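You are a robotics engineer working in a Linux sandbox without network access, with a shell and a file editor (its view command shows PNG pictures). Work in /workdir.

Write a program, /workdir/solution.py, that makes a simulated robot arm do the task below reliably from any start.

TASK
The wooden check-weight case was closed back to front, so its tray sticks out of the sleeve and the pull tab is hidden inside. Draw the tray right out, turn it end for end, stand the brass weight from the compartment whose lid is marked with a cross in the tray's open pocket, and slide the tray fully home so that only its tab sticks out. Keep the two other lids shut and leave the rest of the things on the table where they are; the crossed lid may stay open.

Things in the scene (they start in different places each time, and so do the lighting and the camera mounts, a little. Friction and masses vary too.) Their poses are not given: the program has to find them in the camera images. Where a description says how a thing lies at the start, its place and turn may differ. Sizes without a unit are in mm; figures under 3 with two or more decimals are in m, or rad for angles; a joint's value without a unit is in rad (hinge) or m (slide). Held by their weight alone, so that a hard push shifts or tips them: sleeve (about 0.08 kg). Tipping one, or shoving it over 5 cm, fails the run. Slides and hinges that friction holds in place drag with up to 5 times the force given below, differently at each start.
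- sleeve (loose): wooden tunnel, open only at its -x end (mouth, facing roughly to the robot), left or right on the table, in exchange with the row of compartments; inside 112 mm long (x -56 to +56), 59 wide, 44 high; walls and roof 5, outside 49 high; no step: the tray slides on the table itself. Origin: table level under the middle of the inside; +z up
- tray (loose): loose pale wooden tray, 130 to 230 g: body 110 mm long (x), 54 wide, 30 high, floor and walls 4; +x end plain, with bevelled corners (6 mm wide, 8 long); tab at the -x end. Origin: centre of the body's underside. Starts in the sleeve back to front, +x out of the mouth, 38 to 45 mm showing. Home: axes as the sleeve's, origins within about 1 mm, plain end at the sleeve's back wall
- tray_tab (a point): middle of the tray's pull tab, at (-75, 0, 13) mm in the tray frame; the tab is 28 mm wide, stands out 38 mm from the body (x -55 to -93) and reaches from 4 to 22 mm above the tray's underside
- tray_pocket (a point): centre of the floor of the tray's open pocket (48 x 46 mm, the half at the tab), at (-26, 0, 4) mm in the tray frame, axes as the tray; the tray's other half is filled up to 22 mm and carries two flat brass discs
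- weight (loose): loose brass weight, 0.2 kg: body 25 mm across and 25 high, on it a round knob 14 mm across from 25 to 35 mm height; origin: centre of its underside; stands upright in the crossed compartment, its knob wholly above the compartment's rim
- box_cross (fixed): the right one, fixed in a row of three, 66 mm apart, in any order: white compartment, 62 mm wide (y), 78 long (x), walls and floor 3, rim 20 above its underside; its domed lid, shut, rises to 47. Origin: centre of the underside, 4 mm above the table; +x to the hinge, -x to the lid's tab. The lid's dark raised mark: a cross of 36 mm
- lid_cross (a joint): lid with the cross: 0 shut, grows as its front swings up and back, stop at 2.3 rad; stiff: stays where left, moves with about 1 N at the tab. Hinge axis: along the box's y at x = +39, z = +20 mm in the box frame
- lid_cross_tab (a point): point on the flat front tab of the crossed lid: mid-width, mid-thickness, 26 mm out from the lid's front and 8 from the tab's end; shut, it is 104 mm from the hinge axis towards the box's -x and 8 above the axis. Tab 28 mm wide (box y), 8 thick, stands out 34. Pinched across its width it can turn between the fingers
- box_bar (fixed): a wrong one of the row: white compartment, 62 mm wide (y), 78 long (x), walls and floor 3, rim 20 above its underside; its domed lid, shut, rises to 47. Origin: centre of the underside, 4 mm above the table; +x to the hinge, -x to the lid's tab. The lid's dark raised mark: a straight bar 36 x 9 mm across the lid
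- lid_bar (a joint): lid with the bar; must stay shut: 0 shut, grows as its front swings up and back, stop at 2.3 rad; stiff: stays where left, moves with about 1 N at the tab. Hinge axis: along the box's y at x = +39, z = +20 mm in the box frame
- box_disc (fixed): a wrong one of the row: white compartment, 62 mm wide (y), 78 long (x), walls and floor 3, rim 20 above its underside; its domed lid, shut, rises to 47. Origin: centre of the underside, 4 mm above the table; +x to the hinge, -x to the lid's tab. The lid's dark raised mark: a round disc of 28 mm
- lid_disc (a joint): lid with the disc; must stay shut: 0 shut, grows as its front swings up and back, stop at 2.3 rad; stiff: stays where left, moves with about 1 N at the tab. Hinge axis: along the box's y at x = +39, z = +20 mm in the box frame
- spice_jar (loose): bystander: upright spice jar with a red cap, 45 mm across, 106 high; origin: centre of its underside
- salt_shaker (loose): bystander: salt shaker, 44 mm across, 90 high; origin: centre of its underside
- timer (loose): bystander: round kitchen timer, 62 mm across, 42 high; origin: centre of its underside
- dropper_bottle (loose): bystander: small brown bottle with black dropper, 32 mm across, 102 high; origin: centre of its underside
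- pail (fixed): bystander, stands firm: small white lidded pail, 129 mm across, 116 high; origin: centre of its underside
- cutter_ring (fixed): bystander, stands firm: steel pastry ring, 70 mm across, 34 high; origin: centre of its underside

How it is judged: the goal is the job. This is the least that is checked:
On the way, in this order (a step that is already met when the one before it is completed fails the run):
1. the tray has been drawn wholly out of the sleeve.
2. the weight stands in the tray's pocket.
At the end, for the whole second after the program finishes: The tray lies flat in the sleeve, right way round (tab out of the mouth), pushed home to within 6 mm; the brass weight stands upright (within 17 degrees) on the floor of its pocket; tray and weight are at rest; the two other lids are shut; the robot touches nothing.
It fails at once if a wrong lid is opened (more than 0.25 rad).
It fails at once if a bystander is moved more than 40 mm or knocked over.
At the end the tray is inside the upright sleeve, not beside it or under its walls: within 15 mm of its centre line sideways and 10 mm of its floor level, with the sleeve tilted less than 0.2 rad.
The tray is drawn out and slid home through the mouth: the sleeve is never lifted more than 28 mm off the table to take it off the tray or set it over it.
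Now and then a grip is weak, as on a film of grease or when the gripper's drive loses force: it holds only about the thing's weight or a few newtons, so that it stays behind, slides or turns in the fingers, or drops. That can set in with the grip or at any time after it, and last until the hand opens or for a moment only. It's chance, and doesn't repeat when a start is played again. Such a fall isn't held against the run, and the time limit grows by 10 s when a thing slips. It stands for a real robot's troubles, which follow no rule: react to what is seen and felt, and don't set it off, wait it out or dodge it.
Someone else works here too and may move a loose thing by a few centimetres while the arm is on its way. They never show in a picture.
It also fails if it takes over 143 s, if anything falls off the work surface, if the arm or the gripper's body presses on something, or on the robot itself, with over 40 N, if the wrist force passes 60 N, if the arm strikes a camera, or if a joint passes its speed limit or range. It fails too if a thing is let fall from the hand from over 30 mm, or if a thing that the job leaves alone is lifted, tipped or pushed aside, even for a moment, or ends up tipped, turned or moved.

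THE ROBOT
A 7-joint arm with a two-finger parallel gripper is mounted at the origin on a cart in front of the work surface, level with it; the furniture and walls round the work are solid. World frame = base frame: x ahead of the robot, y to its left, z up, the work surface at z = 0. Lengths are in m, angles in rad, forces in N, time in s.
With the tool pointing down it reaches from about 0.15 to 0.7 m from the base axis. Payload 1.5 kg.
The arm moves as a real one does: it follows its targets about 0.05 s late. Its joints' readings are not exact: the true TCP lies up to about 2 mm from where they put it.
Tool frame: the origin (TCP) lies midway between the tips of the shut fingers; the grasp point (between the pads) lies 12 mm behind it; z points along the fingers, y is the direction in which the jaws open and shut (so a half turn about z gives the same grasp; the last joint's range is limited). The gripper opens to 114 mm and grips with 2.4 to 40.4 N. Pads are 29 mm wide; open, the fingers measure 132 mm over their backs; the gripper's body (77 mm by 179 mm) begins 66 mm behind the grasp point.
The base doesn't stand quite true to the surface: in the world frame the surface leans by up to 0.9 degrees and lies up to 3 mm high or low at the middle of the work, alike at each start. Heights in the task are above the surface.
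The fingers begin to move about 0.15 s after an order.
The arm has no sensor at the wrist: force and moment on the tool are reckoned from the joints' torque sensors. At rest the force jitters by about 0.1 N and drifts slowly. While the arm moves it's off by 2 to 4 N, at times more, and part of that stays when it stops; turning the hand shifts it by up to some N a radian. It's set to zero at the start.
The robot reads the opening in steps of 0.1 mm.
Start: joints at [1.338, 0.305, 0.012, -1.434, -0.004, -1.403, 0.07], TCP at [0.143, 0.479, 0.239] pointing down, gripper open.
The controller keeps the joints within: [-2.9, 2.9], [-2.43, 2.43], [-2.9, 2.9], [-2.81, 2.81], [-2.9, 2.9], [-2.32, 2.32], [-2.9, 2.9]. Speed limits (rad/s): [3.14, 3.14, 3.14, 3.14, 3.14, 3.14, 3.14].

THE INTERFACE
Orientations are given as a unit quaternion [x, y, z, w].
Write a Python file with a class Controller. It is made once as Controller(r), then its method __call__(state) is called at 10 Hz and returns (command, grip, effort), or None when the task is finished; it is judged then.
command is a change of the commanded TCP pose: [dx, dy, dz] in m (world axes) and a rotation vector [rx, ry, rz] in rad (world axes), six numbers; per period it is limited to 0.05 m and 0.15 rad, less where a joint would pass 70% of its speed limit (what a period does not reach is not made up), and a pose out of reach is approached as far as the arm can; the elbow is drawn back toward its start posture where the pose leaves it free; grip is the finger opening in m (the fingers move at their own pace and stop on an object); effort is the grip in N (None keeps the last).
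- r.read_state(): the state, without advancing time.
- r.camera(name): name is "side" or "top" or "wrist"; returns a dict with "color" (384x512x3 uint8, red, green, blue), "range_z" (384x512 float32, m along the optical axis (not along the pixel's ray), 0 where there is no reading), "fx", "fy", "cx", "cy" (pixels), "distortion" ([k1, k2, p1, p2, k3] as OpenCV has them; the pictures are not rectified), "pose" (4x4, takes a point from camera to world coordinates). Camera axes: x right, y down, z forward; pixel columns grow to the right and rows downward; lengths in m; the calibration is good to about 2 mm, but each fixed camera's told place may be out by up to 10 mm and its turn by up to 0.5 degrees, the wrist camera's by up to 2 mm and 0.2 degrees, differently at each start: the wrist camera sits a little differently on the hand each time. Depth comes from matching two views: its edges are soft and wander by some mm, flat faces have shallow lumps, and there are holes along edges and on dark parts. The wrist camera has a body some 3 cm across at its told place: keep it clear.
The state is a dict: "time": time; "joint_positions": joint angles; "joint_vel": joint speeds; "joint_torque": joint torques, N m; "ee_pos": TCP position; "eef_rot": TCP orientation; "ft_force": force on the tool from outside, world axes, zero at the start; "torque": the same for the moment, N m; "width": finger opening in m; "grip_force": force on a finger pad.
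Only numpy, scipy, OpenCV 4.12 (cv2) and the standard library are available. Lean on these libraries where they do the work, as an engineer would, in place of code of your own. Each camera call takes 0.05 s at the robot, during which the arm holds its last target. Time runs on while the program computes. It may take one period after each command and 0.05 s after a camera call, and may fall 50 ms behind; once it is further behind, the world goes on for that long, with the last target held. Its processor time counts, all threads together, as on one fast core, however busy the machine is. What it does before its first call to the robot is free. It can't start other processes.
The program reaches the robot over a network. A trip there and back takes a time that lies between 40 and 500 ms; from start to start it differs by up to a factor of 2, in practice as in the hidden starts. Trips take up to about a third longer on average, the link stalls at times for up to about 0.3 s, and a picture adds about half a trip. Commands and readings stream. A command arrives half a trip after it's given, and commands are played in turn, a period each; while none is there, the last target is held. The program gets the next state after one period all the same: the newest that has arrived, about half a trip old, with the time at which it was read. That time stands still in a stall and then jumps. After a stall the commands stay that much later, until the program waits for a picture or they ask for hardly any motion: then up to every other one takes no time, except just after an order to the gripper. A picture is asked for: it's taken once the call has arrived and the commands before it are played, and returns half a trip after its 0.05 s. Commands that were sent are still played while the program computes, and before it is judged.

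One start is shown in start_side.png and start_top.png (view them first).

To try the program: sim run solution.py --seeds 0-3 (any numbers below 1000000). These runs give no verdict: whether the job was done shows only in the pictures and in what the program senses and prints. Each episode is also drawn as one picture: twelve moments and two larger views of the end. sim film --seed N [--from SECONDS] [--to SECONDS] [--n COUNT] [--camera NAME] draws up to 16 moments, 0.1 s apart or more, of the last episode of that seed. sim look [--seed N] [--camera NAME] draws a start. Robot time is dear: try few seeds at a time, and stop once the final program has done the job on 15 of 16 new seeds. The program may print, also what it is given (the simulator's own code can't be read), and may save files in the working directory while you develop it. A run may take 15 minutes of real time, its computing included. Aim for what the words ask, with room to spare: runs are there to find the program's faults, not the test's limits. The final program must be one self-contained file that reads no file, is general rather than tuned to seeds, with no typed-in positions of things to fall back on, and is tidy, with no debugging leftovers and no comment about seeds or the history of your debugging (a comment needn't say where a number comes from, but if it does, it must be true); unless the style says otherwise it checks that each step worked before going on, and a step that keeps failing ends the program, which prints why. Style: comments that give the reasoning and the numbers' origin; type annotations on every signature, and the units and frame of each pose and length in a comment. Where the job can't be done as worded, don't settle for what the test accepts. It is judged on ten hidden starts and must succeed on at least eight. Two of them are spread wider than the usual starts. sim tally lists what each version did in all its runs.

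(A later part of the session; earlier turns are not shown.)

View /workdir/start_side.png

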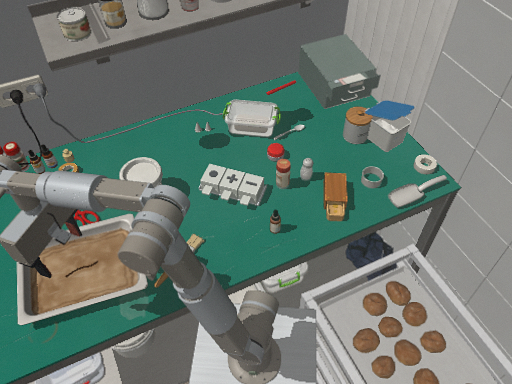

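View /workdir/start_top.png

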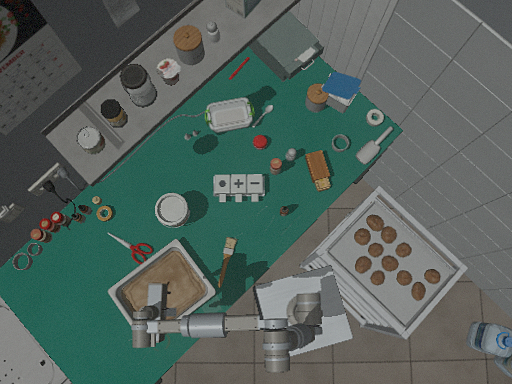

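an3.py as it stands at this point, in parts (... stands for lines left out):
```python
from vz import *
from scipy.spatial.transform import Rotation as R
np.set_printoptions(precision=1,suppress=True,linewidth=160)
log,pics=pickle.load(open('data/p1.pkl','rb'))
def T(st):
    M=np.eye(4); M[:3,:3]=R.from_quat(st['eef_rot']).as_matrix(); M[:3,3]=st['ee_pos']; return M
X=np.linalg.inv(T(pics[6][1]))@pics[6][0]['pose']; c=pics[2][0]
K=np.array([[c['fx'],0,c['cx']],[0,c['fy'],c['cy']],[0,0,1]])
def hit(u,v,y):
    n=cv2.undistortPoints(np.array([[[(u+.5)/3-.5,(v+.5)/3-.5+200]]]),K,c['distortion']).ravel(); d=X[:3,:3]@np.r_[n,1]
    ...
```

```bash
cd /workdir; cat > solution.py <<'E'
"""Turn the check-weight tray end for end, load the brass weight and slide the tray home.

Order of work: hook the tray half out, take it by its filled block, draw it out and turn it,
enter it into the sleeve, open the crossed lid, move the weight, push the tray home. Each step
starts from a fresh wrist picture and is judged by the next one, so a slip or a moved thing
just leads to that step being chosen again.

Tall bystanders can stand nearer to the tray's lane than the gripper's body is wide, so the
tray is handled with the jaws along its length: the body's long side then lies in the lane.

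Units are m, rad, N and s throughout. Frames:
  world   the robot's base frame.
  table   the world frame levelled, so that the work surface is z = 0. It is the frame of every
          pose and point unless a comment says otherwise.
  planar pose   [x, y, yaw] of a thing that stands on the table.
  hand pose     [x, y, z, yaw, pitch, roll] of the TCP; zero pitch and roll point straight down.
                The yaw is not wrapped, as it also says how far the last joint is wound.
"""
from __future__ import annotations

import itertools
from dataclasses import dataclass
from typing import Any, Callable, Generator

import cv2
import numpy as np
from scipy.ndimage import distance_transform_edt
from scipy.optimize import least_squares
from scipy.spatial.transform import Rotation

Array = np.ndarray
Steps = Generator[Array, None, Any]  # yields one six-number command per period

PERIOD = 0.1

# Gripper, tool frame. From the task's description.
FINGER = 0.009  # thickness: (132 - 114) / 2 mm
PAD_HALF = 0.0145
GRASP_DEPTH = 0.012  # grasp point behind the TCP
BODY_HALF = np.array([0.0385, 0.0895])
BODY_START = 0.078  # body behind the TCP: 66 + 12 mm
# Landmarks on the fingers, tool frame, measured in wrist pictures.
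FINGER_SIDE_X = 0.014  # the side that faces the camera
PAD_ROOT_Z = -0.0494  # the step where a pad ends

# Arm, world frame. Fitted to logged joint angles and TCP poses.
SHOULDER = np.array([0.0, 0.0, 0.202])
WRIST_TO_TCP = 0.319
MAX_STRETCH = 0.76  # shoulder to wrist; the links add up to 0.81, where the elbow would race
MAX_WIND = 2.6  # of the last joint, whose range is 2.9

# Sleeve, tray, row and weight, each in its own frame. From the task's description.
MOUTH_X = -0.056
SLEEVE_BOX = (MOUTH_X, 0.061, -0.0345, 0.0345)  # x from, x to, y from, y to
NOSE_X, TAIL_X = 0.055, -0.093  # the tray's plain end and the end of its tab
TRAY_BOX = (TAIL_X, NOSE_X, -0.027, 0.027)
POCKET_BOX = (-0.050, -0.002, -0.023, 0.023)
POCKET_XY, POCKET_FLOOR = np.array([-0.026, 0.0]), 0.004
HOME_X = 0.001  # tray origin in the sleeve frame, nose at the back wall
BOX_YS = (-0.066, 0.0, 0.066)
BOX_FLOOR, LID_TOP = 0.007, 0.051
HINGE_XZ = np.array([0.039, 0.024])
TAB_RADIUS, TAB_RISE = 0.104, 0.008  # the lid's tab point, along and above the lid from the hinge
WEIGHT_SHOULDER, WEIGHT_TOP, KNOB_WIDTH = 0.025, 0.035, 0.014

HOVER = 0.125  # TCP height for close looks: above the tallest bystander (116 mm)
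TRAVEL = 0.15  # TCP height between stations: HOVER plus the 25 mm that the weight hangs lower
FAST, BRISK, CAREFUL = 0.35, 0.15, 0.07  # m/s: in the open, near things, in contact
BUMP_FORCE = 25.0  # well above the 2 to 4 N error of the force reading, well below the 60 N limit
ATTEMPTS = 4


class Failure(Exception):
    """The job cannot be finished; the message says why."""


class Mishap(Exception):
    """A bump or a lost grip has cut a step short; the step may be tried again."""


# ---------------------------------------------------------------------------- geometry

def wrap(angle: float) -> float:
    """The same angle within +-pi."""
    return (angle + np.pi) % (2 * np.pi) - np.pi


def to_table(pose: Array, xy: Array) -> Array:
    """Points (..., 2) given in the frame of a planar pose (..., 3), in the table frame."""
    xy = np.asarray(xy)
    c, s = np.cos(pose[..., 2]), np.sin(pose[..., 2])
    return np.stack([pose[..., 0] + c * xy[..., 0] - s * xy[..., 1],
                     pose[..., 1] + s * xy[..., 0] + c * xy[..., 1]], -1)


def to_local(pose: Array, xy: Array) -> Array:
    """Table-frame points (..., 2 or more), in the frame of a planar pose."""
    return to_table(np.array([0.0, 0.0, -pose[2]]), xy[..., :2] - pose[:2])


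def compose(frame: Array, x: float, y: float, yaw: float) -> Array:
    """The planar pose that is (x, y, yaw) in the given frame."""
    return np.r_[to_table(frame, (x, y)), frame[2] + yaw]


def relative(frame: Array, pose: Array) -> Array:
    """A planar pose in the given frame."""
    return np.r_[to_local(frame, pose), wrap(pose[2] - frame[2])]


def box_distance(xy: Array, box: tuple[float, ...]) -> Array:
    """Distance of points from an upright rectangle in the same frame; 0 inside."""
    x, y = xy[..., 0], xy[..., 1]
    return np.hypot(x - np.clip(x, box[0], box[1]), y - np.clip(y, box[2], box[3]))


def corners(box: tuple[float, ...]) -> Array:
    """A rectangle's corners, counter-clockwise; the last edge is its -x side."""
    return np.array([[box[0], box[2]], [box[1], box[2]], [box[1], box[3]], [box[0], box[3]]])


def outline(polygon: Array, spacing: float, closed: bool = True) -> tuple[Array, Array]:
    """Points along a counter-clockwise polygon and their outward normals."""
    points, normals = [], []
    for a, b in list(zip(polygon, np.roll(polygon, -1, 0)))[:None if closed else -1]:
        length = np.linalg.norm(b - a)
        count = max(int(length / spacing), 1)
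        points.append(a + np.outer((np.arange(count) + 0.5) / count, b - a))
        normals.append(np.tile([b[1] - a[1], a[0] - b[0]], (count, 1)) / length)
    return np.vstack(points), np.vstack(normals)


def hand_pose(xy: Array, z: float, yaw: float, pitch: float = 0.0, roll: float = 0.0) -> Array:
    return np.array([xy[0], xy[1], z, yaw, pitch, roll])


def at_height(pose: Array, z: float) -> Array:
    """The same hand pose at another TCP height."""
    return hand_pose(pose, z, *pose[3:])


def attitude(pose: Array) -> Rotation:
    """Tool to table rotation of a hand pose."""
    return Rotation.from_euler("ZYX", pose[3:] + [0.0, 0.0, np.pi])


def wind(pose: Array) -> Array:
    """About the last joint's angle at hand poses (..., 6): 0 with tool x pointing outward."""
    return np.arctan2(pose[..., 1], pose[..., 0]) - pose[..., 3]


def about_grasp_point(pose: Array) -> Array:
    """The hand pose that puts the grasp point where the given pose has its TCP."""
    return np.r_[pose[:3] + attitude(pose).apply([0.0, 0.0, GRASP_DEPTH]), pose[3:]]


def within_reach(pose: Array) -> Array:
    """A hand pose with tool x outward, its fingers leant outward as far as the reach needs."""
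    pose = pose.copy()
    while pose[4] > -0.8:
        wrist = pose[:3] - attitude(pose).apply([0.0, 0.0, WRIST_TO_TCP])
        if np.linalg.norm(wrist - SHOULDER) < MAX_STRETCH:
            break
        pose[4] -= 0.02
    return pose


# ---------------------------------------------------------------------------- seeing

@dataclass(frozen=True)
class Prism:
    """An upright part of a thing, in the thing's frame."""
    polygon: Array  # counter-clockwise
    bottom: float
    top: float
    closed: bool = True  # False: the last edge gives no outline against the table


@dataclass(frozen=True)
class Shape:
    """How a thing looks from above."""
    solids: tuple[Array, ...]  # polygons whose tops lie within the band of heights
    hollows: tuple[Array, ...]
    band: tuple[float, float]
    wooden: bool
    prisms: tuple[Prism, ...]  # the parts whose outlines fix the pose finely


TRAY_BODY = np.array([[-55, -27], [47, -27], [55, -21], [55, 21], [47, 27], [-55, 27]]) / 1000
TRAY_TAB = np.roll(corners((TAIL_X, -0.055, -0.014, 0.014)), -2, 0)
LID_TABS = tuple(np.roll(corners((-0.073, -0.039, y - 0.014, y + 0.014)), -2, 0) for y in BOX_YS)
SLEEVE = Shape((corners(SLEEVE_BOX),), (), (0.038, 0.062), True,
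               (Prism(corners(SLEEVE_BOX), 0.0, 0.049, False),))
TRAY = Shape((TRAY_BODY, TRAY_TAB), (corners(POCKET_BOX),), (0.014, 0.035), True,
             (Prism(TRAY_BODY, 0.0, 0.030), Prism(TRAY_TAB, 0.004, 0.022, False)))
ROW = Shape((corners((-0.039, 0.039, -0.097, 0.097)),) + LID_TABS, (), (0.026, 0.064), False,
            tuple(Prism(tab, 0.028, 0.036, False) for tab in LID_TABS))

# The lids' marks, lid frame: cross, bar, disc.
MARKS = (
    np.array([[18, -4.5], [18, 4.5], [4.5, 4.5], [4.5, 18], [-4.5, 18], [-4.5, 4.5], [-18, 4.5],
              [-18, -4.5], [-4.5, -4.5], [-4.5, -18], [4.5, -18], [4.5, -4.5]]) / 1000,
    corners((-0.0045, 0.0045, -0.018, 0.018)),
    0.014 * np.array([[np.cos(a), np.sin(a)] for a in np.arange(24) * np.pi / 12]),
)


class Lens:
    """One camera's intrinsics, with the ray (x, y, 1) of every pixel in the camera frame."""

    def __init__(self, picture: dict) -> None:
        self.matrix = np.array([[picture["fx"], 0, picture["cx"]],
                                [0, picture["fy"], picture["cy"]], [0, 0, 1]])
        self.distortion = np.asarray(picture["distortion"], float)
        rows, columns = picture["range_z"].shape
        pixels = np.dstack(np.meshgrid(np.arange(columns), np.arange(rows)))
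        self.rays = self.ray(pixels).astype(np.float32)

    def ray(self, pixels: Array) -> Array:
        flat = cv2.undistortPoints(pixels.reshape(-1, 1, 2).astype(float), self.matrix,
                                   self.distortion).reshape(pixels.shape)
        return np.concatenate([flat, np.ones_like(flat[..., :1])], -1)

    def points(self, picture: dict, pose: Array) -> Array:
        """Every pixel's point, in the frame in which the camera has the given 4x4 pose."""
        return cv2.transform(self.rays * picture["range_z"][..., None], pose[:3])


def sample(image: Array, pixels: Array, outside: float = 0.0) -> Array:
    """A one-channel image interpolated at pixels (..., 2)."""
    grid = pixels.reshape(1, -1, 2).astype(np.float32)
    return cv2.remap(np.asarray(image, np.float32), grid, None, cv2.INTER_LINEAR,
                     borderValue=outside).reshape(pixels.shape[:-1])


class View:
    """One picture as points in the table frame, which it fits afresh to the surface it sees."""

    def __init__(self, picture: dict, lens: Lens, pose: Array, hidden: Array) -> None:
        """pose: 4x4, camera to world. hidden: pixels that show the hand or what it holds."""
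        self.lens, self.hidden, self.range = lens, hidden, picture["range_z"]
        self.valid = (self.range > 0) & ~hidden
        world = lens.points(picture, pose)[::4, ::4][self.valid[::4, ::4]]
        self.table = self._fit_table(world)  # 4x4, table to world
        self.pose = np.linalg.inv(self.table) @ pose  # 4x4, camera to table
        self.points = lens.points(picture, self.pose)
        self.height = np.where(self.valid, self.points[..., 2], np.float32(np.nan))

        red, green, blue = cv2.split(picture["color"].astype(np.float32))
        self.grey = (red + green + blue) / 3
        # The surface's red share hardly changes in shadow, and wood, brass and white all have
        # far more. The excess is linear in colour, so it places an edge within a pixel.
        flat = np.abs(self.height) < 0.003
        self.excess = red - np.median(red[flat] / (green[flat] + 1)) * green
        self.tint = self.excess / (green + 10)
        self.wood = red > 1.25 * blue
        self.brass = (green > 1.35 * blue) & (green > 0.7 * red) & (red > green)

    @staticmethod
    def _fit_table(world: Array) -> Array:
        # 40 mm covers the surface's lean and offset and a fixed camera's error together.
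        world = world[(np.abs(world[:, 2]) < 0.04) & (np.hypot(world[:, 0], world[:, 1]) < 0.9)]
        if len(world) < 300:
            raise Failure("the work surface is not in the picture")
        middle = world[:, :2].mean(0)
        terms = np.c_[world[:, :2] - middle, np.ones(len(world))]
        plane = np.array([0.0, 0.0, np.percentile(world[:, 2], 30)])
        for band in (0.01, 0.006, 0.004, 0.0025):
            near = np.abs(world[:, 2] - terms @ plane) < band
            plane = np.linalg.lstsq(terms[near], world[near, 2], rcond=None)[0]
        table = np.eye(4)
        table[:3, :3] = Rotation.from_rotvec([plane[1], -plane[0], 0.0]).as_matrix()
        table[:3, 3] = np.r_[middle, plane[2]] - table[:3, :3] @ np.r_[middle, 0.0]
        return table

    def project(self, xy: Array, z: Array | float) -> tuple[Array, Array]:
        """Pixels (n, 2) and ranges (n) of table-frame points; pixel -99 if far out of view."""
        local = (np.c_[xy, np.broadcast_to(z, len(xy))] - self.pose[:3, 3]) @ self.pose[:3, :3]
        pixels = cv2.projectPoints(local, np.zeros(3), np.zeros(3), self.lens.matrix,
                                   self.lens.distortion)[0].reshape(-1, 2)
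        pixels[np.hypot(local[:, 0], local[:, 1]) > local[:, 2]] = -99  # the lens model folds back
        return pixels, local[:, 2]

    def intersect(self, rays: Array, z: Array | float) -> Array:
        """Where camera-frame rays (n, 3) reach the height z, as table-frame (n, 2)."""
        rays = rays @ self.pose[:3, :3].T
        return self.pose[:2, 3] + rays[:, :2] * ((z - self.pose[2, 3]) / rays[:, 2])[:, None]

    def evidence(self, shape: Shape, sleeve: Array | None) -> tuple[Array, Array]:
        """Points (n, 2) that could be the shape's top, and points too low for it."""
        fits = (self.height > shape.band[0]) & (self.height < shape.band[1]) & (self.tint > 0.2)
        hits = self.points[fits & (self.wood == shape.wooden)][:, :2]
        if sleeve is not None:  # its side walls pass through the tray's band of heights
            hits = hits[box_distance(to_local(sleeve, hits), SLEEVE_BOX) > 0.003]
        return hits, self.points[self.height < shape.band[0] - 0.003][:, :2]

    def find(self, shape: Shape, near: Array, radius: float, yaws: Array,
             sleeve: Array | None = None, fine: bool = True) -> Array | None:
        """Planar pose of the shape within `radius` of the point `near`, or None."""
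        hits, lows = self.evidence(shape, sleeve)
        pose = match(shape, hits, lows, near, radius, yaws, 0.004)[0]
        if not fine:
            return pose
        pose, area, share = match(shape, hits, lows, pose[:2], 0.012,
                                  pose[2] + np.linspace(-0.12, 0.12, 9), 0.002)
        if area < 5e-4 or share < 0.8:  # the least that ever shows is the tab: 10 cm2
            return None
        for reach in (8.0, 5.0, 4.0):
            pose = self._fit_outline(shape, pose, reach)
        return pose

    def _fit_outline(self, shape: Shape, pose: Array, reach: float) -> Array:
        """Refine a pose on the colour edges against the table, sought within `reach` pixels.

        Depth edges wander by some mm; colour edges do not.
        """
        parts = [(*outline(p.polygon, 0.003, p.closed), p) for p in shape.prisms]
        local, normals = (np.vstack([part[i] for part in parts]) for i in (0, 1))
        bottom, top = np.vstack([np.tile([p.bottom, p.top], (len(xy), 1)) for xy, _, p in parts]).T
        # Of a face that the camera sees, the lower edge borders the table; else the upper one.
        z = np.where(((to_local(pose, self.pose[:3, 3]) - local) * normals).sum(1) > 0, bottom, top)
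        pixels = self.project(to_table(pose, local), z)[0]
        outward = self.project(to_table(pose, local + 0.001 * normals), z)[0] - pixels
        outward /= np.linalg.norm(outward, axis=1, keepdims=True) + 1e-9
        offsets = np.arange(-reach, reach + 0.1, 0.5)
        lines = pixels[:, None] + offsets[:, None] * outward[:, None]
        solid = sample(self.tint, lines) > 0.17
        count = solid.sum(1)
        good = ((np.diff(solid.astype(int)) <= 0).all(1) & (count > 3) & (count < len(offsets) - 3)
                & (sample(self.hidden, lines, 1.0).max(1) == 0)
                & ~(sample(self.height, lines[:, 0]) > top + 0.007))  # nothing stands in front
        if good.sum() < 10:
            return pose
        window = count[good, None] + np.arange(-4, 4)
        excess = np.take_along_axis(sample(self.excess, lines[good]), window, 1)
        covered = np.clip(excess / excess[:, :1], 0, 1).sum(1)
        edges = pixels[good] + (offsets[window[:, 0]] + 0.5 * covered - 0.25)[:, None] * outward[good]
        seen = self.intersect(self.lens.ray(edges), z[good])

        def misfit(trial: Array) -> Array:
            gaps = ((to_local(trial, seen) - local[good]) * normals[good]).sum(1)
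            # A weak pull to the last estimate holds the directions that no edge fixes.
            return np.r_[gaps, (trial - pose) * [0.2, 0.2, 0.01]]

        return least_squares(misfit, pose, loss="cauchy", f_scale=0.0005, x_scale=[1, 1, 20]).x

    def crossed_box(self, row: Array) -> Array | None:
        """Planar pose of the compartment with the cross, or None if the marks are unclear."""
        boxes = [compose(row, 0.0, y, 0.0) for y in BOX_YS]
        scores = np.zeros((3, 3))
        for (i, box), (j, mark) in itertools.product(enumerate(boxes), enumerate(MARKS)):
            # Contrast across the mark's outline, since shadows make plain darkness misleading.
            points, normals = outline(mark, 0.002)
            light, dark = (sample(self.grey, self.project(to_table(box, points + d * normals),
                                                          LID_TOP + 0.001)[0]) for d in (0.0025, -0.0025))
            scores[i, j] = np.mean(light > 1.35 * dark + 2)
        order = max(itertools.permutations(range(3)), key=lambda o: scores[o, range(3)].sum())
        clear = scores[order[0], 0] > max(0.7, np.delete(scores[:, 0], order[0]).max() + 0.1)
        return boxes[order[0]] if clear else None

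    def lid_angle(self, box: Array) -> float | None:
        """The lid's joint angle, from its tab: the only thing that far from the hinge."""
        points = self.points[self.height > 0.02]
        local = to_local(box, points)
        out, up = HINGE_XZ[0] - local[:, 0], points[:, 2] - HINGE_XZ[1]
        radius = np.hypot(out, up)
        angles = np.arctan2(up, out)
        tab = (np.abs(local[:, 1]) < 0.01) & (radius > 0.09) & (radius < 0.116) & (np.abs(angles - 1.2) < 1.3)
        if tab.sum() < 30:
            return None
        return max(float(np.median(angles[tab])) - TAB_RISE / TAB_RADIUS, 0.0)

    def find_knob(self, near: Array, radius: float, floor: float) -> Array | None:
        """Axis (x, y) of a weight that stands upright on a floor at the given height, or None."""
        top = self.brass & (np.abs(self.height - floor - WEIGHT_TOP) < 0.004)
        xy = self.points[top][:, :2]
        xy = xy[np.linalg.norm(xy - near, axis=1) < radius]
        if len(xy) < 40:
            return None
        xy = xy[np.linalg.norm(xy - np.median(xy, 0), axis=1) < 0.011]
        return xy.mean(0) if len(xy) >= 40 else None


def match(shape: Shape, hits: Array, lows: Array, near: Array, radius: float, yaws: Array,
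          cell: float) -> tuple[Array, float, float]:
    """Correlate the shape's plan with the evidence on a grid of the given cell size.

    Returns the best planar pose, the area (m2) that supports it and that area's share of all
    that was seen under the shape. Hidden parts count neither for nor against.
    """
    half = int((np.linalg.norm(np.vstack(shape.solids), axis=1).max() + 0.01) / cell)
    span = int(radius / cell) + half
    layers = np.zeros((2, 2 * span + 1, 2 * span + 1), np.float32)
    for layer, xy in zip(layers, (hits, lows)):
        index = np.rint((xy - near[:2]) / cell).astype(int)
        index = index[(np.abs(index[:, 0]) <= span) & (np.abs(index[:, 1]) <= span)] + span
        layer[index[:, 1], index[:, 0]] = 1
    image, rim = layers[0] - layers[1], np.ones((2 * int(0.008 / cell) + 1,) * 2, np.uint8)
    best = (-np.inf,)
    for yaw in yaws:
        plan = np.zeros((2 * half + 1,) * 2, np.uint8)
        for polygons, value in ((shape.solids, 1), (shape.hollows, 0)):
            for polygon in polygons:
                drawn = to_table(np.array([half, half, yaw]), polygon / cell)
                cv2.fillPoly(plan, [np.rint(drawn * 16).astype(np.int32)], value, shift=4)
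        template = (1.5 * plan - 0.5 * cv2.dilate(plan, rim)).astype(np.float32)
        _, score, _, corner = cv2.minMaxLoc(cv2.matchTemplate(image, template, cv2.TM_CCORR))
        if score > best[0]:
            best = (score, corner, yaw, plan)
    _, (column, row), yaw, plan = best
    hit, low = (layers[:, row:row + len(plan), column:column + len(plan)] * plan).astype(bool)
    pose = np.r_[near[:2] + (np.array([column, row]) + half - span) * cell, yaw]
    return pose, hit.sum() * cell ** 2, hit.sum() / max((hit | low).sum(), 1)


class Clutter:
    """Height map, table frame, of what the wrist camera has seen besides the sleeve and tray."""

    CELL = 0.004
    CORNER = np.array([-0.1, -0.8])
    SIZE = (275, 400)  # 1.1 by 1.6 m: all that the arm can reach over the table

    def __init__(self) -> None:
        self.height = np.zeros(self.SIZE, np.float32)
        self.seen = np.zeros(self.SIZE, bool)
        self.void = np.zeros(self.SIZE, bool)  # beyond the table's edge

    def index(self, xy: Array) -> tuple[Array, Array]:
        return tuple(np.clip((xy[..., i] - self.CORNER[i]) / self.CELL, 0, self.SIZE[i] - 1).astype(int)
                     for i in (0, 1))

    def tops(self, above: float) -> tuple[tuple[Array, Array], Array]:
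        """Indices and top points (n, 3) of the cells higher than the given height."""
        cells = np.nonzero(self.height > above)
        return cells, np.c_[self.CORNER + (np.transpose(cells) + 0.5) * self.CELL, self.height[cells]]

    def absorb(self, view: View, skipped: list[tuple[Array, tuple[float, ...]]]) -> None:
        """Add a picture, less the skipped rectangles, each given with its planar pose."""
        # A thing is forgotten only where the camera now sees through it, so that a top cut off
        # by the picture's border stays in the map.
        cells, tops = self.tops(0.012)
        if len(tops):
            pixels, ranges = view.project(tops[:, :2], tops[:, 2])
            nearest = cv2.erode(np.where(view.valid, view.range, np.float32(0)), np.ones((5, 5)))
            gone = sample(nearest, pixels) > ranges + 0.01
            self.height[cells[0][gone], cells[1][gone]] = 0
        # Soft depth edges leave points in mid-air; they show as steps between neighbours.
        steps = cv2.morphologyEx(view.range, cv2.MORPH_GRADIENT, np.ones((3, 3)))
        points = view.points[view.valid & (steps < 0.012)][::2]
        points = points[points[:, 2] > -0.01]
        self.seen[self.index(points)] = True
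        points = points[points[:, 2] > 0.004]  # four times the depth noise
        for pose, box in skipped:
            points = points[(box_distance(to_local(pose, points), box) > 0.007) | (points[:, 2] > 0.06)]
        np.maximum.at(self.height, self.index(points), points[:, 2])
        beyond = self.index(view.intersect(view.lens.rays[view.height < -0.03], 0.0))
        self.void[beyond] = self.seen[beyond] = True

    def distance_from(self, cells: Array) -> Array:
        return (distance_transform_edt(~cells) - 0.5) * self.CELL

    def room_above(self, height: float) -> Array:
        """Each cell's distance from anything higher than the given height."""
        return self.distance_from(self.height > height)

    def unknown(self) -> Array:
        """Cells in patches that were not seen; thin seams along edges do not count."""
        return cv2.morphologyEx((~self.seen).astype(np.uint8), cv2.MORPH_OPEN, np.ones((5, 5))) > 0

    def body_gap(self, poses: list[Array]) -> float:
        """Least distance of the gripper's body from the clutter over some hand poses."""
        tops = self.tops(0.03)[1]
        gap = 1.0
        for pose in poses:
            local = attitude(pose).inv().apply(tops - pose[:3])
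            outside = np.c_[np.abs(local[:, :2]) - BODY_HALF, local[:, 2] + BODY_START]
            gaps = np.linalg.norm(np.maximum(outside, 0), axis=1) + np.minimum(outside.max(1), 0)
            gap = gaps.min(initial=gap)
        return gap


# ---------------------------------------------------------------------------- planning

@dataclass(frozen=True)
class Grip:
    """A way to hold the tray, in the tray frame."""
    x: float  # of the TCP
    z: float
    yaw: float  # of the hand; pi / 2 has the jaws along the tray
    width: float

    def hand(self, tray: Array, lift: float, turns: int) -> Array:
        """Hand pose for a tray pose, with the hand wound on by `turns` half turns."""
        return hand_pose(to_table(tray, (self.x, 0.0)), self.z + lift, tray[2] + self.yaw + turns * np.pi)

    def rim(self, half: Array) -> Array:
        """Points round a rectangle about the TCP, given by its tool-frame half sizes."""
        polygon = corners((-half[0], half[0], -half[1], half[1]))
        return to_table(np.array([self.x, 0.0, self.yaw]), np.vstack([polygon, outline(polygon, 0.018)[0]]))


# One finger in the pocket, one on the nose: near the centre of mass, and a tray that slips is
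# still caged between the fingers.
BLOCK_GRIP = Grip(0.0265, 0.013, np.pi / 2, 0.057)
# One finger in the pocket, one on the tab's end: leaves the nose free to enter the sleeve.
TAIL_GRIP = Grip(-0.0715, 0.011, np.pi / 2, 0.043)
# Across the walls, for a tray whose pocket is taken by the weight or whose lane is blocked.
WAIST_GRIP = Grip(-0.025, 0.016, 0.0, 0.054)
SKIM = 0.004  # lift of a carried tray: a weak grip then has nowhere to drop it


def plan_turn(clutter: Clutter, sleeve: Array, start: Array, goal: Array, grip: Grip,
              lift: float) -> tuple[float, list[Array]] | None:
    """Cheapest way for the held tray from start to goal (planar poses, yaws unwrapped).

    The tray goes to a spot, turns there and goes on, doing part of the turn on either leg.
    Returns a cost (m) and the planar poses along the way, or None if all ways are blocked.
    """
    pivot = np.array([(NOSE_X + TAIL_X) / 2, 0.0])  # turning about it sweeps the least
    tray_rim = np.vstack([TRAY_BODY, TRAY_TAB, outline(TRAY_BODY, 0.018)[0],
                          grip.rim(np.array([PAD_HALF, grip.width / 2 + FINGER]))]) - pivot
    body_rim = grip.rim(BODY_HALF) - pivot
    unknown = clutter.unknown()
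    tray_room = clutter.distance_from((clutter.height > lift - 0.01 * (lift > SKIM)) | unknown)
    body_room = clutter.room_above(lift + grip.z + BODY_START - 0.007)
    support = clutter.distance_from(clutter.void | unknown)
    first, last = (np.r_[to_table(pose, pivot), pose[2]] for pose in (start, goal))

    def margins(poses: Array) -> Array:
        """Distances from clutter, sleeve and table edge (..., 3) at pivot poses (..., 3)."""
        rim = to_table(poses[..., None, :], tray_rim)
        room = np.minimum(tray_room[clutter.index(rim)].min(-1),
                          body_room[clutter.index(to_table(poses[..., None, :], body_rim))].min(-1))
        apart = box_distance(to_local(sleeve, rim), SLEEVE_BOX).min(-1) + (lift > 0.055)
        return np.stack([room, apart, support[clutter.index(to_table(poses, -pivot))]], -1)

    # The ends are given, so no more can be asked of the way than they have themselves.
    ends = margins(np.array([first, last])).min(0)
    needed = np.minimum([0.012, 0.007, 0.02], np.maximum(ends - 0.003, [0.002, 0.002, -1.0]))
    grid = np.mgrid[-0.21:0.211:0.015, -0.21:0.211:0.015].reshape(2, -1).T + last[:2]
    spots = grid[(tray_room[clutter.index(grid)] > 0.035) & (support[clutter.index(grid)] > needed[2])
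                 & (np.linalg.norm(grid, axis=1) > 0.27)]  # keeps the TCP 0.2 m from the base
    if not len(spots):
        return None
    shares = (0.0, 0.25, 0.5, 0.75, 1.0)
    vias = [np.c_[spots, np.full(len(spots), first[2] + s * (last[2] - first[2]))] for s in shares]

    def leg(a: Array, b: Array, count: int) -> Array:
        return margins(np.linspace(a, b, count)).min(0)

    outs = [leg(first, via, 10) for via in vias[:3]]
    spins = [leg(a, b, 5) for a, b in zip(vias, vias[1:])]
    backs = {j: leg(vias[j], last, 10) for j in (2, 3, 4)}
    length = np.linalg.norm(spots - first[:2], axis=1) + np.linalg.norm(spots - last[:2], axis=1)
    best = (np.inf, [])
    for i, j in itertools.product(range(3), backs):
        least = np.min([outs[i], backs[j]] + spins[i:j], 0)
        # Room to spare is worth a detour of some times its size.
        cost = length + np.maximum([0.03, 0.012, 0.04] - least, 0) @ [6.0, 10.0, 4.0]
        cost[(least < needed).any(1)] = np.inf
        k = cost.argmin()
        if cost[k] < best[0]:
            best = (cost[k], [first, vias[i][k], vias[j][k], last])
    if not best[1]:
        return None
    way = np.vstack([np.linspace(a, b, 9)[1:] for a, b in zip(best[1], best[1][1:])])
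    return best[0], [np.r_[to_table(pose, -pivot), pose[2]] for pose in way]


# ---------------------------------------------------------------------------- moving

class Arm:
    """Keeps track of the commanded pose and turns hand poses into streams of commands."""

    def __init__(self, robot: Any) -> None:
        self.robot = robot
        self.state = robot.read_state()
        self.table = np.eye(4)  # table to world
        self.opening, self.effort = float(self.state["width"]), 20.0
        self.held: float | None = None  # width of what is in the hand
        self.adopt_reading()

    def adopt_reading(self) -> None:
        """Take the pose that the resting arm reports as the commanded one (world frame)."""
        self.position = np.array(self.state["ee_pos"])
        self.rotation = Rotation.from_quat(self.state["eef_rot"])

    @property
    def pose(self) -> Array:
        """The commanded hand pose."""
        level = self.table[:3, :3]
        position = (self.position - self.table[:3, 3]) @ level
        rotation = Rotation.from_matrix(level.T) * self.rotation * Rotation.from_euler("x", np.pi)
        yaw, pitch, roll = rotation.as_euler("ZYX")
        bearing = np.arctan2(position[1], position[0])
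        return np.r_[position, bearing + wrap(yaw - bearing), pitch, roll]

    def half_turns(self, pose: Array) -> int:
        """Half turns to add to a hand pose's yaw for the same grasp with the least winding."""
        options = [n for n in range(-6, 7) if abs(wind(pose) - n * np.pi) < MAX_WIND]
        return min(options, key=lambda n: abs(pose[3] + n * np.pi - self.pose[3]))

    def nearest(self, pose: Array) -> Array:
        """An upright hand pose, turned by those half turns."""
        return pose + [0, 0, 0, self.half_turns(pose) * np.pi, 0, 0]

    def wait(self, seconds: float) -> Steps:
        for _ in range(int(np.ceil(seconds / PERIOD))):
            yield np.zeros(6)

    def move(self, *legs: tuple[Array, float], guarded: bool = True) -> Steps:
        """Go through hand poses, each with its speed (m/s), without stopping between them."""
        poses, times = [self.pose], [0.0]
        for pose, speed in legs:
            change = pose - poses[-1]
            # Turn rates stay below the 1.5 rad/s of a command and the 2.2 rad/s of a joint.
            spin = min(1.35, 9 * speed)
            times.append(times[-1] + max(np.linalg.norm(change[:3]) / speed, abs(change[3]) / spin,
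                                         abs(wind(pose) - wind(poses[-1])) / 1.6,
                                         np.abs(change[4:]).max() / 0.7, 1e-4))
            poses.append(pose)
        # A running mean over three periods makes the ramps and rounds the corners.
        count = int(np.ceil(times[-1] / PERIOD))
        ticks = np.arange(-1, count + 3) * times[-1] / count
        track = np.transpose([np.convolve(np.interp(ticks, times, axis), np.ones(3) / 3, "valid")
                              for axis in np.transpose(poses)])
        for pose in track:
            if guarded:
                self._watch()
            position = self.table[:3, :3] @ pose[:3] + self.table[:3, 3]
            rotation = Rotation.from_matrix(self.table[:3, :3]) * attitude(pose)
            command = np.r_[position - self.position, (rotation * self.rotation.inv()).as_rotvec()]
            self.position, self.rotation = position, rotation
            yield command

    def _watch(self) -> None:
        force = np.linalg.norm(self.state["ft_force"])
        if force > BUMP_FORCE:
            raise Mishap(f"the hand met {force:.0f} N")
        if self.held is not None and self.state["width"] < self.held - 0.006:
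            raise Mishap("the thing slipped out of the fingers")

    def grasp(self, width: float, effort: float) -> Steps:
        """Shut the fingers on something of the given width, and see that it is there."""
        opening, self.opening, self.effort = self.opening, 0.0, effort
        last = self.state
        for _ in range(30):
            yield np.zeros(6)
            now = self.state
            # Readings are old, so only a width that has shrunk and then stands still counts.
            if now["time"] > last["time"] + 0.05:
                if now["width"] < opening - 0.002 and abs(now["width"] - last["width"]) < 0.0004:
                    break
                last = now
        if abs(self.state["width"] - width) > 0.004:
            self.opening = opening
            raise Mishap(f"the fingers shut to {self.state['width'] * 1000:.1f} mm, not {width * 1000:.0f}")
        self.held = width

    def release(self, opening: float) -> Steps:
        travel = opening - (self.held or 0.0)
        self.opening, self.held = opening, None
        yield from self.wait(0.25 + travel / 0.1)  # the fingers start late and make 0.11 m/s


class Controller:
    """The job, written as a generator that is advanced by one command per call."""

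    def __init__(self, r: Any) -> None:
        self.robot = r
        self.arm = Arm(r)
        self.clutter = Clutter()
        self.loaded = False  # whether the weight has been put into the pocket
        self.job = self.work()

    def __call__(self, state: dict) -> tuple[Array, float, float] | None:
        self.arm.state = state
        try:
            return next(self.job), self.arm.opening, self.arm.effort
        except StopIteration:
            print("Done: the tray is home with the weight in its pocket.")
        except Failure as failure:
            print(f"Stopped: {failure}.")
        return None

    def work(self) -> Steps:
        yield from self.arm.wait(PERIOD)  # the arm settles on its target with the first command
        self.find_stations()
        self.calibrate_wrist_camera()
        yield from self.survey_case()
        yield from self.repeat("turn the tray and enter it", self.seat_tray, 2 * ATTEMPTS + 1)
        yield from self.survey_row()
        yield from self.repeat("open the crossed lid", self.open_lid, ATTEMPTS + 1)
        yield from self.repeat("put the weight into the pocket", self.load_weight, ATTEMPTS + 1)
        yield from self.repeat("slide the tray home", self.push_home, ATTEMPTS + 2)

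    def repeat(self, aim: str, step: Callable[[], Steps], limit: int) -> Steps:
        """Run a step until it returns True, which it does on seeing its aim met."""
        for _ in range(limit):
            try:
                if (yield from step()):
                    return
            except Mishap as mishap:
                print(f"{self.arm.state['time']:.1f} s, trying to {aim}: {mishap}.")
                yield from self.back_off()
        raise Failure(f"could not {aim} in {limit} goes")

    def back_off(self) -> Steps:
        """After a mishap: take the load off, let go and rise."""
        arm = self.arm
        if np.linalg.norm(arm.state["ft_force"]) > BUMP_FORCE / 2:
            yield from arm.relieve()
        if arm.held is not None:
            yield from arm.release(arm.held + 0.012)
        yield from arm.move((at_height(arm.pose, max(arm.pose[2], HOVER)), BRISK), guarded=False)

    # ------------------------------------------------------------------------ looking

    def find_stations(self) -> None:
        """Find sleeve and row in the top picture, to within the 25 mm that it may be out."""
        picture = self.robot.camera("top")
        view = View(picture, Lens(picture), picture["pose"], np.zeros(picture["range_z"].shape, bool))
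        ahead, yaws = np.array([0.4, 0.0]), np.linspace(-1.2, 1.2, 13)  # the reach ahead of the base
        self.sleeve = view.find(SLEEVE, ahead, 0.45, yaws, fine=False)
        self.row = view.find(ROW, ahead, 0.45, yaws, fine=False)
        self.tray = compose(self.sleeve, MOUTH_X + NOSE_X - 0.04, 0.0, np.pi)  # 40 mm showing

    def calibrate_wrist_camera(self) -> None:
        """Find the wrist camera's true place on the hand from the open fingers in its picture."""
        picture = self.robot.camera("wrist")
        self.arm.state = state = self.robot.read_state()
        self.arm.adopt_reading()
        tool = np.eye(4)
        tool[:3, :3], tool[:3, 3] = self.arm.rotation.as_matrix(), self.arm.position
        self.lens = Lens(picture)
        self.mount = np.linalg.inv(tool) @ picture["pose"]  # 4x4, camera to tool
        points = self.lens.points(picture, self.mount)[picture["range_z"] > 0]
        errors = []
        for side in (1, -1):
            x, y, z = points[side * points[:, 1] > 0].T
            depth = side * y - state["width"] / 2  # into the finger from its pad's face
            along_pad = (z > -0.04) & (z < -0.01)
            face = np.median(depth[along_pad & (np.abs(depth) < 0.005) & (np.abs(x) < 0.007)])
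            depth = depth - face
            flank = along_pad & (np.abs(depth - 0.0045) < 0.0025) & (np.abs(x - FINGER_SIDE_X) < 0.006)
            root = (np.abs(depth - 0.0015) < 0.001) & (np.abs(z - PAD_ROOT_Z) < 0.005) & (np.abs(x) < 0.008)
            errors.append([np.median(x[flank]) - FINGER_SIDE_X, side * face, np.median(z[root]) - PAD_ROOT_Z])
        error = np.clip(np.nan_to_num(np.mean(errors, 0)), -0.003, 0.003)  # tool frame
        self.correction = np.eye(4)  # true camera to told camera
        self.correction[:3, 3] = -error @ self.mount[:3, :3]
        self.mount = self.mount @ self.correction

    def look(self) -> Steps:
        """Take a wrist picture at rest; returns its View."""
        arm = self.arm
        yield from arm.wait(2 * PERIOD)
        picture = self.robot.camera("wrist")
        x, y, z = cv2.split(self.lens.points(picture, self.mount))  # tool frame
        hand = ((z < 0.003) & (np.abs(x) < 0.022)) | (z < -BODY_START) | ((z < 0.04) & (x * x + y * y < 0.022 ** 2))
        hidden = cv2.dilate((hand & (picture["range_z"] > 0)).astype(np.uint8), np.ones((13, 13))) > 0
        view = View(picture, self.lens, picture["pose"] @ self.correction, hidden)
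        arm.table = view.table
        arm.state = self.robot.read_state()
        # A command cut short by a joint's speed is not made up, so check the bookkeeping.
        if np.linalg.norm(arm.state["ee_pos"] - arm.position) > 0.004:
            yield from arm.wait(0.5)
            arm.adopt_reading()
        return view

    def remember(self, view: View) -> None:
        self.clutter.absorb(view, [(self.sleeve, SLEEVE_BOX), (self.tray, TRAY_BOX)])

    def locate_case(self, view: View) -> bool:
        """Update the poses of sleeve and tray from a picture, if both are in it."""
        sleeve = view.find(SLEEVE, self.sleeve, 0.08, self.sleeve[2] + np.linspace(-0.6, 0.6, 13))
        if sleeve is None:
            return False
        tray = view.find(TRAY, self.tray, 0.16, np.arange(-np.pi, np.pi, 0.14), sleeve)
        if tray is None:
            return False
        self.sleeve, self.tray = sleeve, tray
        self.remember(view)
        return True

    def travel(self, goal: Array) -> Steps:
        """Go to a hand pose at HOVER or higher, over the top of everything."""
        here = self.arm.pose
        floor = TRAVEL if np.linalg.norm(goal[:2] - here[:2]) > 0.15 or self.arm.held else HOVER
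        yield from self.arm.move((at_height(here, max(here[2], floor)), FAST),
                                 (at_height(goal, max(goal[2], floor)), FAST), (goal, FAST))

    def survey_case(self) -> Steps:
        """From 0.33 m up the picture spans 0.6 m: the case and all the room for turning the tray."""
        front = to_table(self.sleeve, (MOUTH_X - 0.08, 0.0))
        yield from self.travel(within_reach(hand_pose(front, 0.33, self.sleeve[2])))
        if not self.locate_case((yield from self.look())):
            raise Failure("the sleeve and its tray are not to be seen")

    def look_at_case(self, x: float) -> Steps:
        """Find sleeve and tray from over the tray's axis at x (tray frame), jaws along it."""
        for height in (TRAVEL if self.arm.held else HOVER, 0.22, 0.3):
            over = hand_pose(to_table(self.tray, (x, 0.0)), height, self.tray[2] + np.pi / 2)
            yield from self.travel(self.arm.nearest(over))
            view = yield from self.look()
            if self.locate_case(view):
                return view
        raise Failure("the sleeve and its tray are no longer to be seen")

    def survey_row(self) -> Steps:
        """Find the row and the crossed compartment; a second look moves the hand's shadow."""
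        for x, height in ((-0.03, 0.2), (0.02, 0.24), (-0.07, 0.28)):
            yield from self.travel(within_reach(hand_pose(to_table(self.row, (x, 0.0)), height, self.row[2])))
            view = yield from self.look()
            self.remember(view)
            row = view.find(ROW, self.row, 0.06, self.row[2] + np.linspace(-0.5, 0.5, 11))
            if row is not None:
                self.row, self.box = row, view.crossed_box(row)
                if self.box is not None:
                    self.lid = 0.0
                    return
        raise Failure("the lid with the cross is not to be made out")

    # ------------------------------------------------------------------------ the tray

    def descend(self, goal: Array, clear: float) -> Steps:
        """Come down on a hand pose; below the height `clear` straight and slowly."""
        here = self.arm.pose
        yield from self.arm.move((at_height(goal, min(here[2], HOVER)), FAST),
                                 (at_height(goal, clear + 0.012), 0.25), (goal, CAREFUL))

    def rise(self) -> Steps:
        here = self.arm.pose
        yield from self.arm.move((at_height(here, here[2] + 0.025), BRISK), (at_height(here, HOVER), FAST))

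    def check_lane(self, poses: list[Array]) -> None:
        gap = self.clutter.body_gap(poses)
        if gap < 0.002:
            raise Failure(f"a bystander leaves the hand no room at the tray ({gap * 1000:.0f} mm)")

    def entered(self) -> bool:
        """Whether the tray's nose is well inside the sleeve, right way round."""
        x, y, yaw = relative(self.sleeve, self.tray)
        return x + NOSE_X > MOUTH_X + 0.03 and x < 0.01 and abs(y) < 0.012 and abs(yaw) < 0.2

    def seat_tray(self) -> Steps:
        """Do whichever move brings the tray nearer to being entered the right way round."""
        yield from self.look_at_case(BLOCK_GRIP.x)
        if self.entered():
            return True
        yield from self.advance_tray()
        return False

    def advance_tray(self) -> Steps:
        x, y, yaw = relative(self.sleeve, self.tray)
        nose = to_local(self.sleeve, to_table(self.tray, (NOSE_X, 0.0)))
        in_lane = abs(y) < 0.03 and x < 0.01
        if in_lane and abs(yaw) > 2.6 and MOUTH_X - nose[0] < 0.08:
            yield from self.hook_out(MOUTH_X - nose[0])
        elif in_lane and abs(yaw) < 0.3 and MOUTH_X - nose[0] < 0.06:
            yield from self.enter_tray()
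        else:
            yield from self.turn_tray()

    def hook_out(self, showing: float) -> Steps:
        """Pull the tray by its nose wall until 88 mm show, enough for a finger in the pocket."""
        arm = self.arm
        arm.opening = BLOCK_GRIP.width + 0.014
        # One fingertip goes midway into the 8 mm deep recess, its pad 13 mm behind the nose.
        # A hook needs no grip, and a pull ahead of the centre of mass keeps the tray straight.
        nose = to_table(self.tray, (NOSE_X, 0.0))
        outward = np.r_[nose, self.sleeve[2] + np.pi]
        start, end = (arm.nearest(hand_pose(to_table(outward, (arm.opening / 2 + x, 0.0)), 0.025,
                                            outward[2] + np.pi / 2))
                      for x in (-0.013, 0.088 - showing - 0.004))
        end[3] = start[3]
        self.check_lane([start, end])
        yield from self.descend(start, 0.045)
        yield from arm.move((end, CAREFUL), (end + 0.08 * (start - end), CAREFUL))
        yield from self.rise()
        self.tray[:2] = to_table(outward, (0.088 - showing - NOSE_X, 0.0))

    def take_tray(self, grip: Grip, turns: int) -> Steps:
        self.arm.opening = grip.width + 0.014
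        yield from self.descend(grip.hand(self.tray, 0.0, turns), 0.045)
        yield from self.arm.grasp(grip.width, 30.0)

    def turn_tray(self) -> Steps:
        """Draw the tray right out, turn it and set it down facing the mouth."""
        arm = self.arm
        x, y, yaw = relative(self.sleeve, self.tray)
        lead = [self.tray]
        tail = to_local(self.sleeve, to_table(self.tray, (TAIL_X, 0.0)))
        if box_distance(tail, SLEEVE_BOX) < 0.008 and abs(yaw) > 2.6:
            square = self.tray[2] + wrap(np.pi - yaw)
            lead += [np.r_[to_table(self.sleeve, (along, 0.0)), square]
                     for along in (x - 0.02, MOUTH_X + TAIL_X - 0.012)]
        # 26 mm before the mouth leaves room to open the finger that is on the nose.
        goal = compose(self.sleeve, MOUTH_X - NOSE_X - 0.026, 0.0, 0.0)
        grip, lift, turns, way = self.choose_way(lead, goal)
        yield from self.take_tray(grip, turns)
        yield from arm.move((grip.hand(self.tray, SKIM, turns), CAREFUL),
                            *[(grip.hand(pose, SKIM, turns), 0.1) for pose in lead[1:]])
        self.tray = lead[-1]
        if lift > SKIM:
            yield from arm.move((grip.hand(lead[-1], lift, turns), BRISK))
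        yield from arm.move(*[(grip.hand(pose, lift, turns), BRISK) for pose in way])
        self.tray = goal
        arm.effort = 10.0  # a tray that has sagged then slides back up instead of jamming
        yield from arm.move((grip.hand(way[-1], 0.001, turns), CAREFUL))
        yield from arm.release(grip.width + 0.012)
        yield from self.rise()

    def choose_way(self, lead: list[Array], goal: Array) -> tuple[Grip, float, int, list[Array]]:
        """Grip, lift, half turns of the hand and planar poses to take the tray to its goal.

        `lead` holds the tray's poses on its way out of the sleeve. The lowest way wins: skimming
        the table, else with the gripper's body over the bystanders, else over the sleeve, else
        over everything.
        """
        start = lead[-1]
        short = wrap(goal[2] - start[2])
        swings = [short] + [short - np.sign(short) * 2 * np.pi] * bool(abs(short) > 2.0)
        grips = [WAIST_GRIP] if self.loaded else [BLOCK_GRIP, WAIST_GRIP]
        for grip, lift in itertools.product(grips, (SKIM, 0.028, 0.06, 0.125)):
            if self.clutter.body_gap([grip.hand(pose, 0.0, 0) for pose in lead + [goal]]) < 0.002:
                continue
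            options = []
            for swing in swings:
                plan = plan_turn(self.clutter, self.sleeve, start, np.r_[goal[:2], start[2] + swing], grip, lift)
                if plan is None:
                    continue
                hands = np.array([grip.hand(pose, lift, 0) for pose in lead + plan[1]])
                for turns in range(-6, 7):
                    if np.abs(wind(hands) - turns * np.pi).max() < MAX_WIND:
                        spin = abs(hands[0, 3] + turns * np.pi - self.arm.pose[3])
                        options.append((plan[0] + 0.04 * spin, turns, plan[1]))
            if options:
                _, turns, way = min(options, key=lambda option: option[0])
                return grip, lift, turns, way
        raise Failure("there is no room to turn the tray")

    def enter_tray(self) -> Steps:
        """Line the tray up and slide it 50 mm in: guided by the sleeve, its pocket still open."""
        arm = self.arm
        x, _, yaw = relative(self.sleeve, self.tray)
        way = [np.r_[to_table(self.sleeve, (along, 0.0)), self.tray[2] - yaw]
               for along in (min(x, MOUTH_X - NOSE_X - 0.014), MOUTH_X - NOSE_X + 0.05)]
        grips = [WAIST_GRIP] if self.loaded else [TAIL_GRIP, WAIST_GRIP]
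        lanes = [[grip.hand(pose, 0.0, 0) for pose in [self.tray] + way] for grip in grips]
        grip, lane = max(zip(grips, lanes), key=lambda pair: min(self.clutter.body_gap(pair[1]), 0.008))
        self.check_lane(lane)
        turns = arm.half_turns(lane[0])
        yield from self.take_tray(grip, turns)
        yield from arm.move((grip.hand(way[0], 0.0015, turns), 0.04))
        yield from arm.move((grip.hand(way[1], 0.0015, turns), CAREFUL))
        self.tray = way[1]
        yield from arm.release(grip.width + 0.012)
        yield from self.rise()

    def push_home(self) -> Steps:
        """Push the tab's end with the flat back of a finger until the nose meets the back wall."""
        arm = self.arm
        view = yield from self.look_at_case(-0.04)
        x = relative(self.sleeve, self.tray)[0]
        if not self.entered():
            yield from self.advance_tray()
            return False
        if x > HOME_X - 0.0025:
            return True
        arm.opening = 0.0
        tail = to_local(self.sleeve, to_table(self.tray, (TAIL_X, 0.0)))
        # 2 mm too far makes sure of it: the loose sleeve just gives way by that much.
        start, end = (hand_pose(to_table(self.sleeve, xy), 0.012, self.sleeve[2] + np.pi / 2)
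                      for xy in ((tail[0] - FINGER - 0.007, tail[1]), (HOME_X + TAIL_X - FINGER + 0.002, 0.0)))
        start = arm.nearest(start)
        end[3] = start[3]
        self.check_lane([start, end])
        yield from self.descend(start, 0.03)
        yield from arm.move((end + 0.15 * (start - end), 0.05), (end, 0.02))
        yield from arm.wait(0.3)
        self.tray = compose(self.sleeve, HOME_X, 0.0, 0.0)
        yield from arm.move((hand_pose(to_table(self.sleeve, (TAIL_X - FINGER - 0.006, 0.0)), end[2], end[3]), CAREFUL))
        yield from self.rise()
        return False

    # ------------------------------------------------------------------------ lid and weight

    def at_lid_tab(self, angle: float, roll: float = 0.0) -> Array:
        """Hand pose that pinches the crossed lid's tab across its width at a lid angle."""
        x = HINGE_XZ[0] - TAB_RADIUS * np.cos(angle) + TAB_RISE * np.sin(angle)
        z = HINGE_XZ[1] + TAB_RADIUS * np.sin(angle) + TAB_RISE * np.cos(angle)
        return about_grasp_point(within_reach(hand_pose(to_table(self.box, (x, 0.0)), z, self.box[2], 0.0, roll)))

    def look_into_box(self) -> Steps:
        yield from self.travel(within_reach(hand_pose(to_table(self.box, (-0.01, 0.0)), TRAVEL, self.box[2])))
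        view = yield from self.look()
        self.remember(view)
        return view

    def open_lid(self) -> Steps:
        """Swing the lid up by its tab, which turns between the fingers."""
        arm = self.arm
        if self.lid is None:
            self.view = yield from self.look_into_box()
            self.lid = self.view.lid_angle(self.box)
            if self.lid is None:
                return False
            if self.lid > 1.8:  # from here on it is clear of the gripper's body at the weight
                return True
        first, self.lid = self.lid, None
        # At the shut tab the gripper's body is lower than the tallest bystanders. Rolling the
        # hand by 0.1 rad lifts that end of it by 9 mm; the tab is thin enough to be held askew.
        roll = max((0.0, 0.08, -0.08, 0.16, -0.16, 0.24, -0.24),
                   key=lambda r: min(self.clutter.body_gap([self.at_lid_tab(first, r)]), 0.009))
        way = [self.at_lid_tab(a, roll * np.clip((0.9 - a) / 0.5, 0, 1)) for a in np.linspace(first, 2.05, 25)]
        if self.clutter.body_gap(way[:4]) < 0.002:
            raise Failure("a bystander leaves the hand no room at the crossed lid")
        arm.opening = 0.046  # the fingers pass midway between this tab and its neighbours
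        yield from arm.move((at_height(way[0], max(HOVER, way[0][2] + 0.04)), FAST),
                            (at_height(way[0], way[0][2] + 0.035), 0.25), (way[0], CAREFUL))
        yield from arm.grasp(0.028, 20.0)
        yield from arm.move(*[(pose, 0.11) for pose in way[1:]])
        yield from arm.release(0.044)
        yield from arm.move((at_height(way[-1], TRAVEL + 0.005), BRISK))
        return False

    def load_weight(self) -> Steps:
        """Carry the weight by its knob to the pocket, and see it standing there."""
        arm = self.arm
        view, self.view = self.view, None
        if view is None:
            view = yield from self.look_into_box()
        knob = view.find_knob(self.box[:2], 0.045, BOX_FLOOR)
        if knob is None:
            raise Failure("the weight is not to be seen")
        hold = WEIGHT_SHOULDER + 0.0015  # TCP above the weight's underside: just off its shoulder
        arm.opening = 0.03
        yield from self.descend(hand_pose(knob, BOX_FLOOR + hold, self.box[2]), 0.05)
        yield from arm.grasp(KNOB_WIDTH, 30.0)
        yield from self.rise()
        yield from self.look_at_case(POCKET_XY[0])
        pocket = arm.nearest(hand_pose(to_table(self.tray, POCKET_XY), POCKET_FLOOR + hold + 0.001,
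                                       self.tray[2] + np.pi / 2))
        yield from self.descend(pocket, 0.06)
        yield from arm.release(0.026)
        yield from self.rise()
        view = yield from self.look_at_case(POCKET_XY[0])
        self.loaded = view.find_knob(to_table(self.tray, POCKET_XY), 0.024, POCKET_FLOOR) is not None
        return self.loaded
E
cat > tail.py <<'E'


# ---- dev harness
import pickle, time, os, traceback
np.set_printoptions(precision=4,suppress=True,linewidth=200)
_C=Controller
class Rec:
    def __init__(s,r): s.r=r; s.pics=[]
    def read_state(s): return s.r.read_state()
    def camera(s,n):
        p=s.r.camera(n); s.pics.append((n,p,s.r.read_state())); return p
def _t(c): return '%6.1f'%c.arm.state['time']
class Controller(_C):
    def __init__(s,r):
        s.rec=Rec(r); s.log=[]; s.ev=[]; s.cpu=0; super().__init__(s.rec)
    def __call__(s,st):
        t=time.process_time()
        try: o=super().__call__(st)
        except Exception: traceback.print_exc(); print(traceback.format_exc()); o=None
        s.cpu+=time.process_time()-t
        s.log.append((st,s.arm.position.copy(),s.arm.opening,s.arm.held,s.arm.effort))
        if o is None:
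            tag='%d'%(int(time.time()*1000)%10**7); print('tag',tag,'cpu %.1f'%s.cpu)
            pickle.dump(dict(log=s.log,pics=s.rec.pics,ev=s.ev,corr=getattr(s,'correction',None),mount=getattr(s,'mount',None)),open(f'data/r{tag}.pkl','wb'))
        return o
    def calibrate_wrist_camera(s):
        super().calibrate_wrist_camera(); print('calib',-(s.mount[:3,:3]@s.correction[:3,3])*1000,'top',s.sleeve,s.row)
    def locate_case(s,v):
        o=s.sleeve.copy(); ok=super().locate_case(v); st=s.robot.read_state()
        s.ev.append((len(s.rec.pics)-1,s.sleeve.copy(),s.tray.copy()))
        print(_t(s),'p%d'%(len(s.rec.pics)-1),'case' if ok else 'NOCASE','dS',np.round(relative(o,s.sleeve)*1000,1),'rel',np.round(relative(s.sleeve,s.tray)*1000,1),'err',np.round((st['ee_pos']-s.arm.position)*1000,1)); return ok
    def choose_way(s,*a):
        t=time.process_time(); o=super().choose_way(*a); print('   way',o[0].x,'lift',o[1],'via',relative(s.sleeve,o[3][11]),'cpu %.2f'%(time.process_time()-t)); return o
    def survey_row(s):
        yield from super().survey_row(); print(_t(s),'p%d'%(len(s.rec.pics)-1),'box',s.box,'row',s.row)
_g=Arm.grasp
def g(s,w,e):
    yield from _g(s,w,e); print('%6.1f'%s.state['time'],'   grasp %.1f'%(s.state['width']*1000),'F %.1f'%s.state['grip_force'],'err',np.round((s.state['ee_pos']-s.position)*1000,1),np.round(s.state['ft_force'],1))
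Arm.grasp=g
for _n in ('lid_angle','find_knob'):
    def mk(f,n):
        def h(s,*a,**k):
            o=f(s,*a,**k); print('      ',n,o); return o
        return h
    setattr(View,_n,mk(getattr(View,_n),_n))
E
cat > off1.py <<'E'
from solution import *
import pickle,glob,time
np.set_printoptions(precision=4,suppress=True,linewidth=200)
d=pickle.load(open(glob.glob('data/p0*')[0],'rb')); log,pics=pickle.load(open('data/p1.pkl','rb'))
class R:
    def read_state(s): return s.st
    def camera(s,n): return s.p if n=='wrist' else d['top']
r=R(); r.st=d['st']; r.p=d['wrist']; c=Controller(r)
t=time.time(); c.find_stations(); print(c.sleeve,c.row,time.time()-t); c.calibrate_wrist_camera(); print(c.mount[:3,:3]@c.correction[:3,3])
def run(g):
    try:
        while 1: next(g)
    except StopIteration as e: return e.value
for i in range(9):
    r.p,r.st=pics[i]; t=time.time(); v=run(c.look()); t1=time.time()
    if i<8: print(i,c.locate_case(v),c.sleeve,relative(c.sleeve,c.tray),t1-t,time.time()-t1)
    if i in(1,8): row=v.find(ROW,c.row,.06,c.row[2]+np.linspace(-.5,.5,11)); print(row,v.crossed_box(row),v.lid_angle(v.crossed_box(row)))
s=c.sleeve; t=time.time()
o=c.choose_way([compose(s,MOUTH_X+TAIL_X-.012,0,np.pi)],compose(s,MOUTH_X-NOSE_X-.026,0,0)); print(o[:3],time.time()-t)
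im=cv2.applyColorMap((c.clutter.height*2000).clip(0,255).astype('u1'),cv2.COLORMAP_TURBO); im[c.clutter.unknown()]=80; im[c.clutter.void]=160
im=cv2.resize(im,None,fx=4,fy=4,interpolation=0)
px=lambda xy:np.rint((xy-Clutter.CORNER)*1000)[:,::-1].astype('i4')
cv2.polylines(im,[px(to_table(s,corners(SLEEVE_BOX)))],1,(0,200,255))
for p in o[3]: cv2.polylines(im,[px(to_table(p,TRAY_BODY)),px(to_table(p,TRAY_TAB))],1,(255,255,255))
cv2.imwrite('m.png',im[::-1,::-1][100:900,300:1300])
E
OMP_NUM_THREADS=1 python3 off1.py
```

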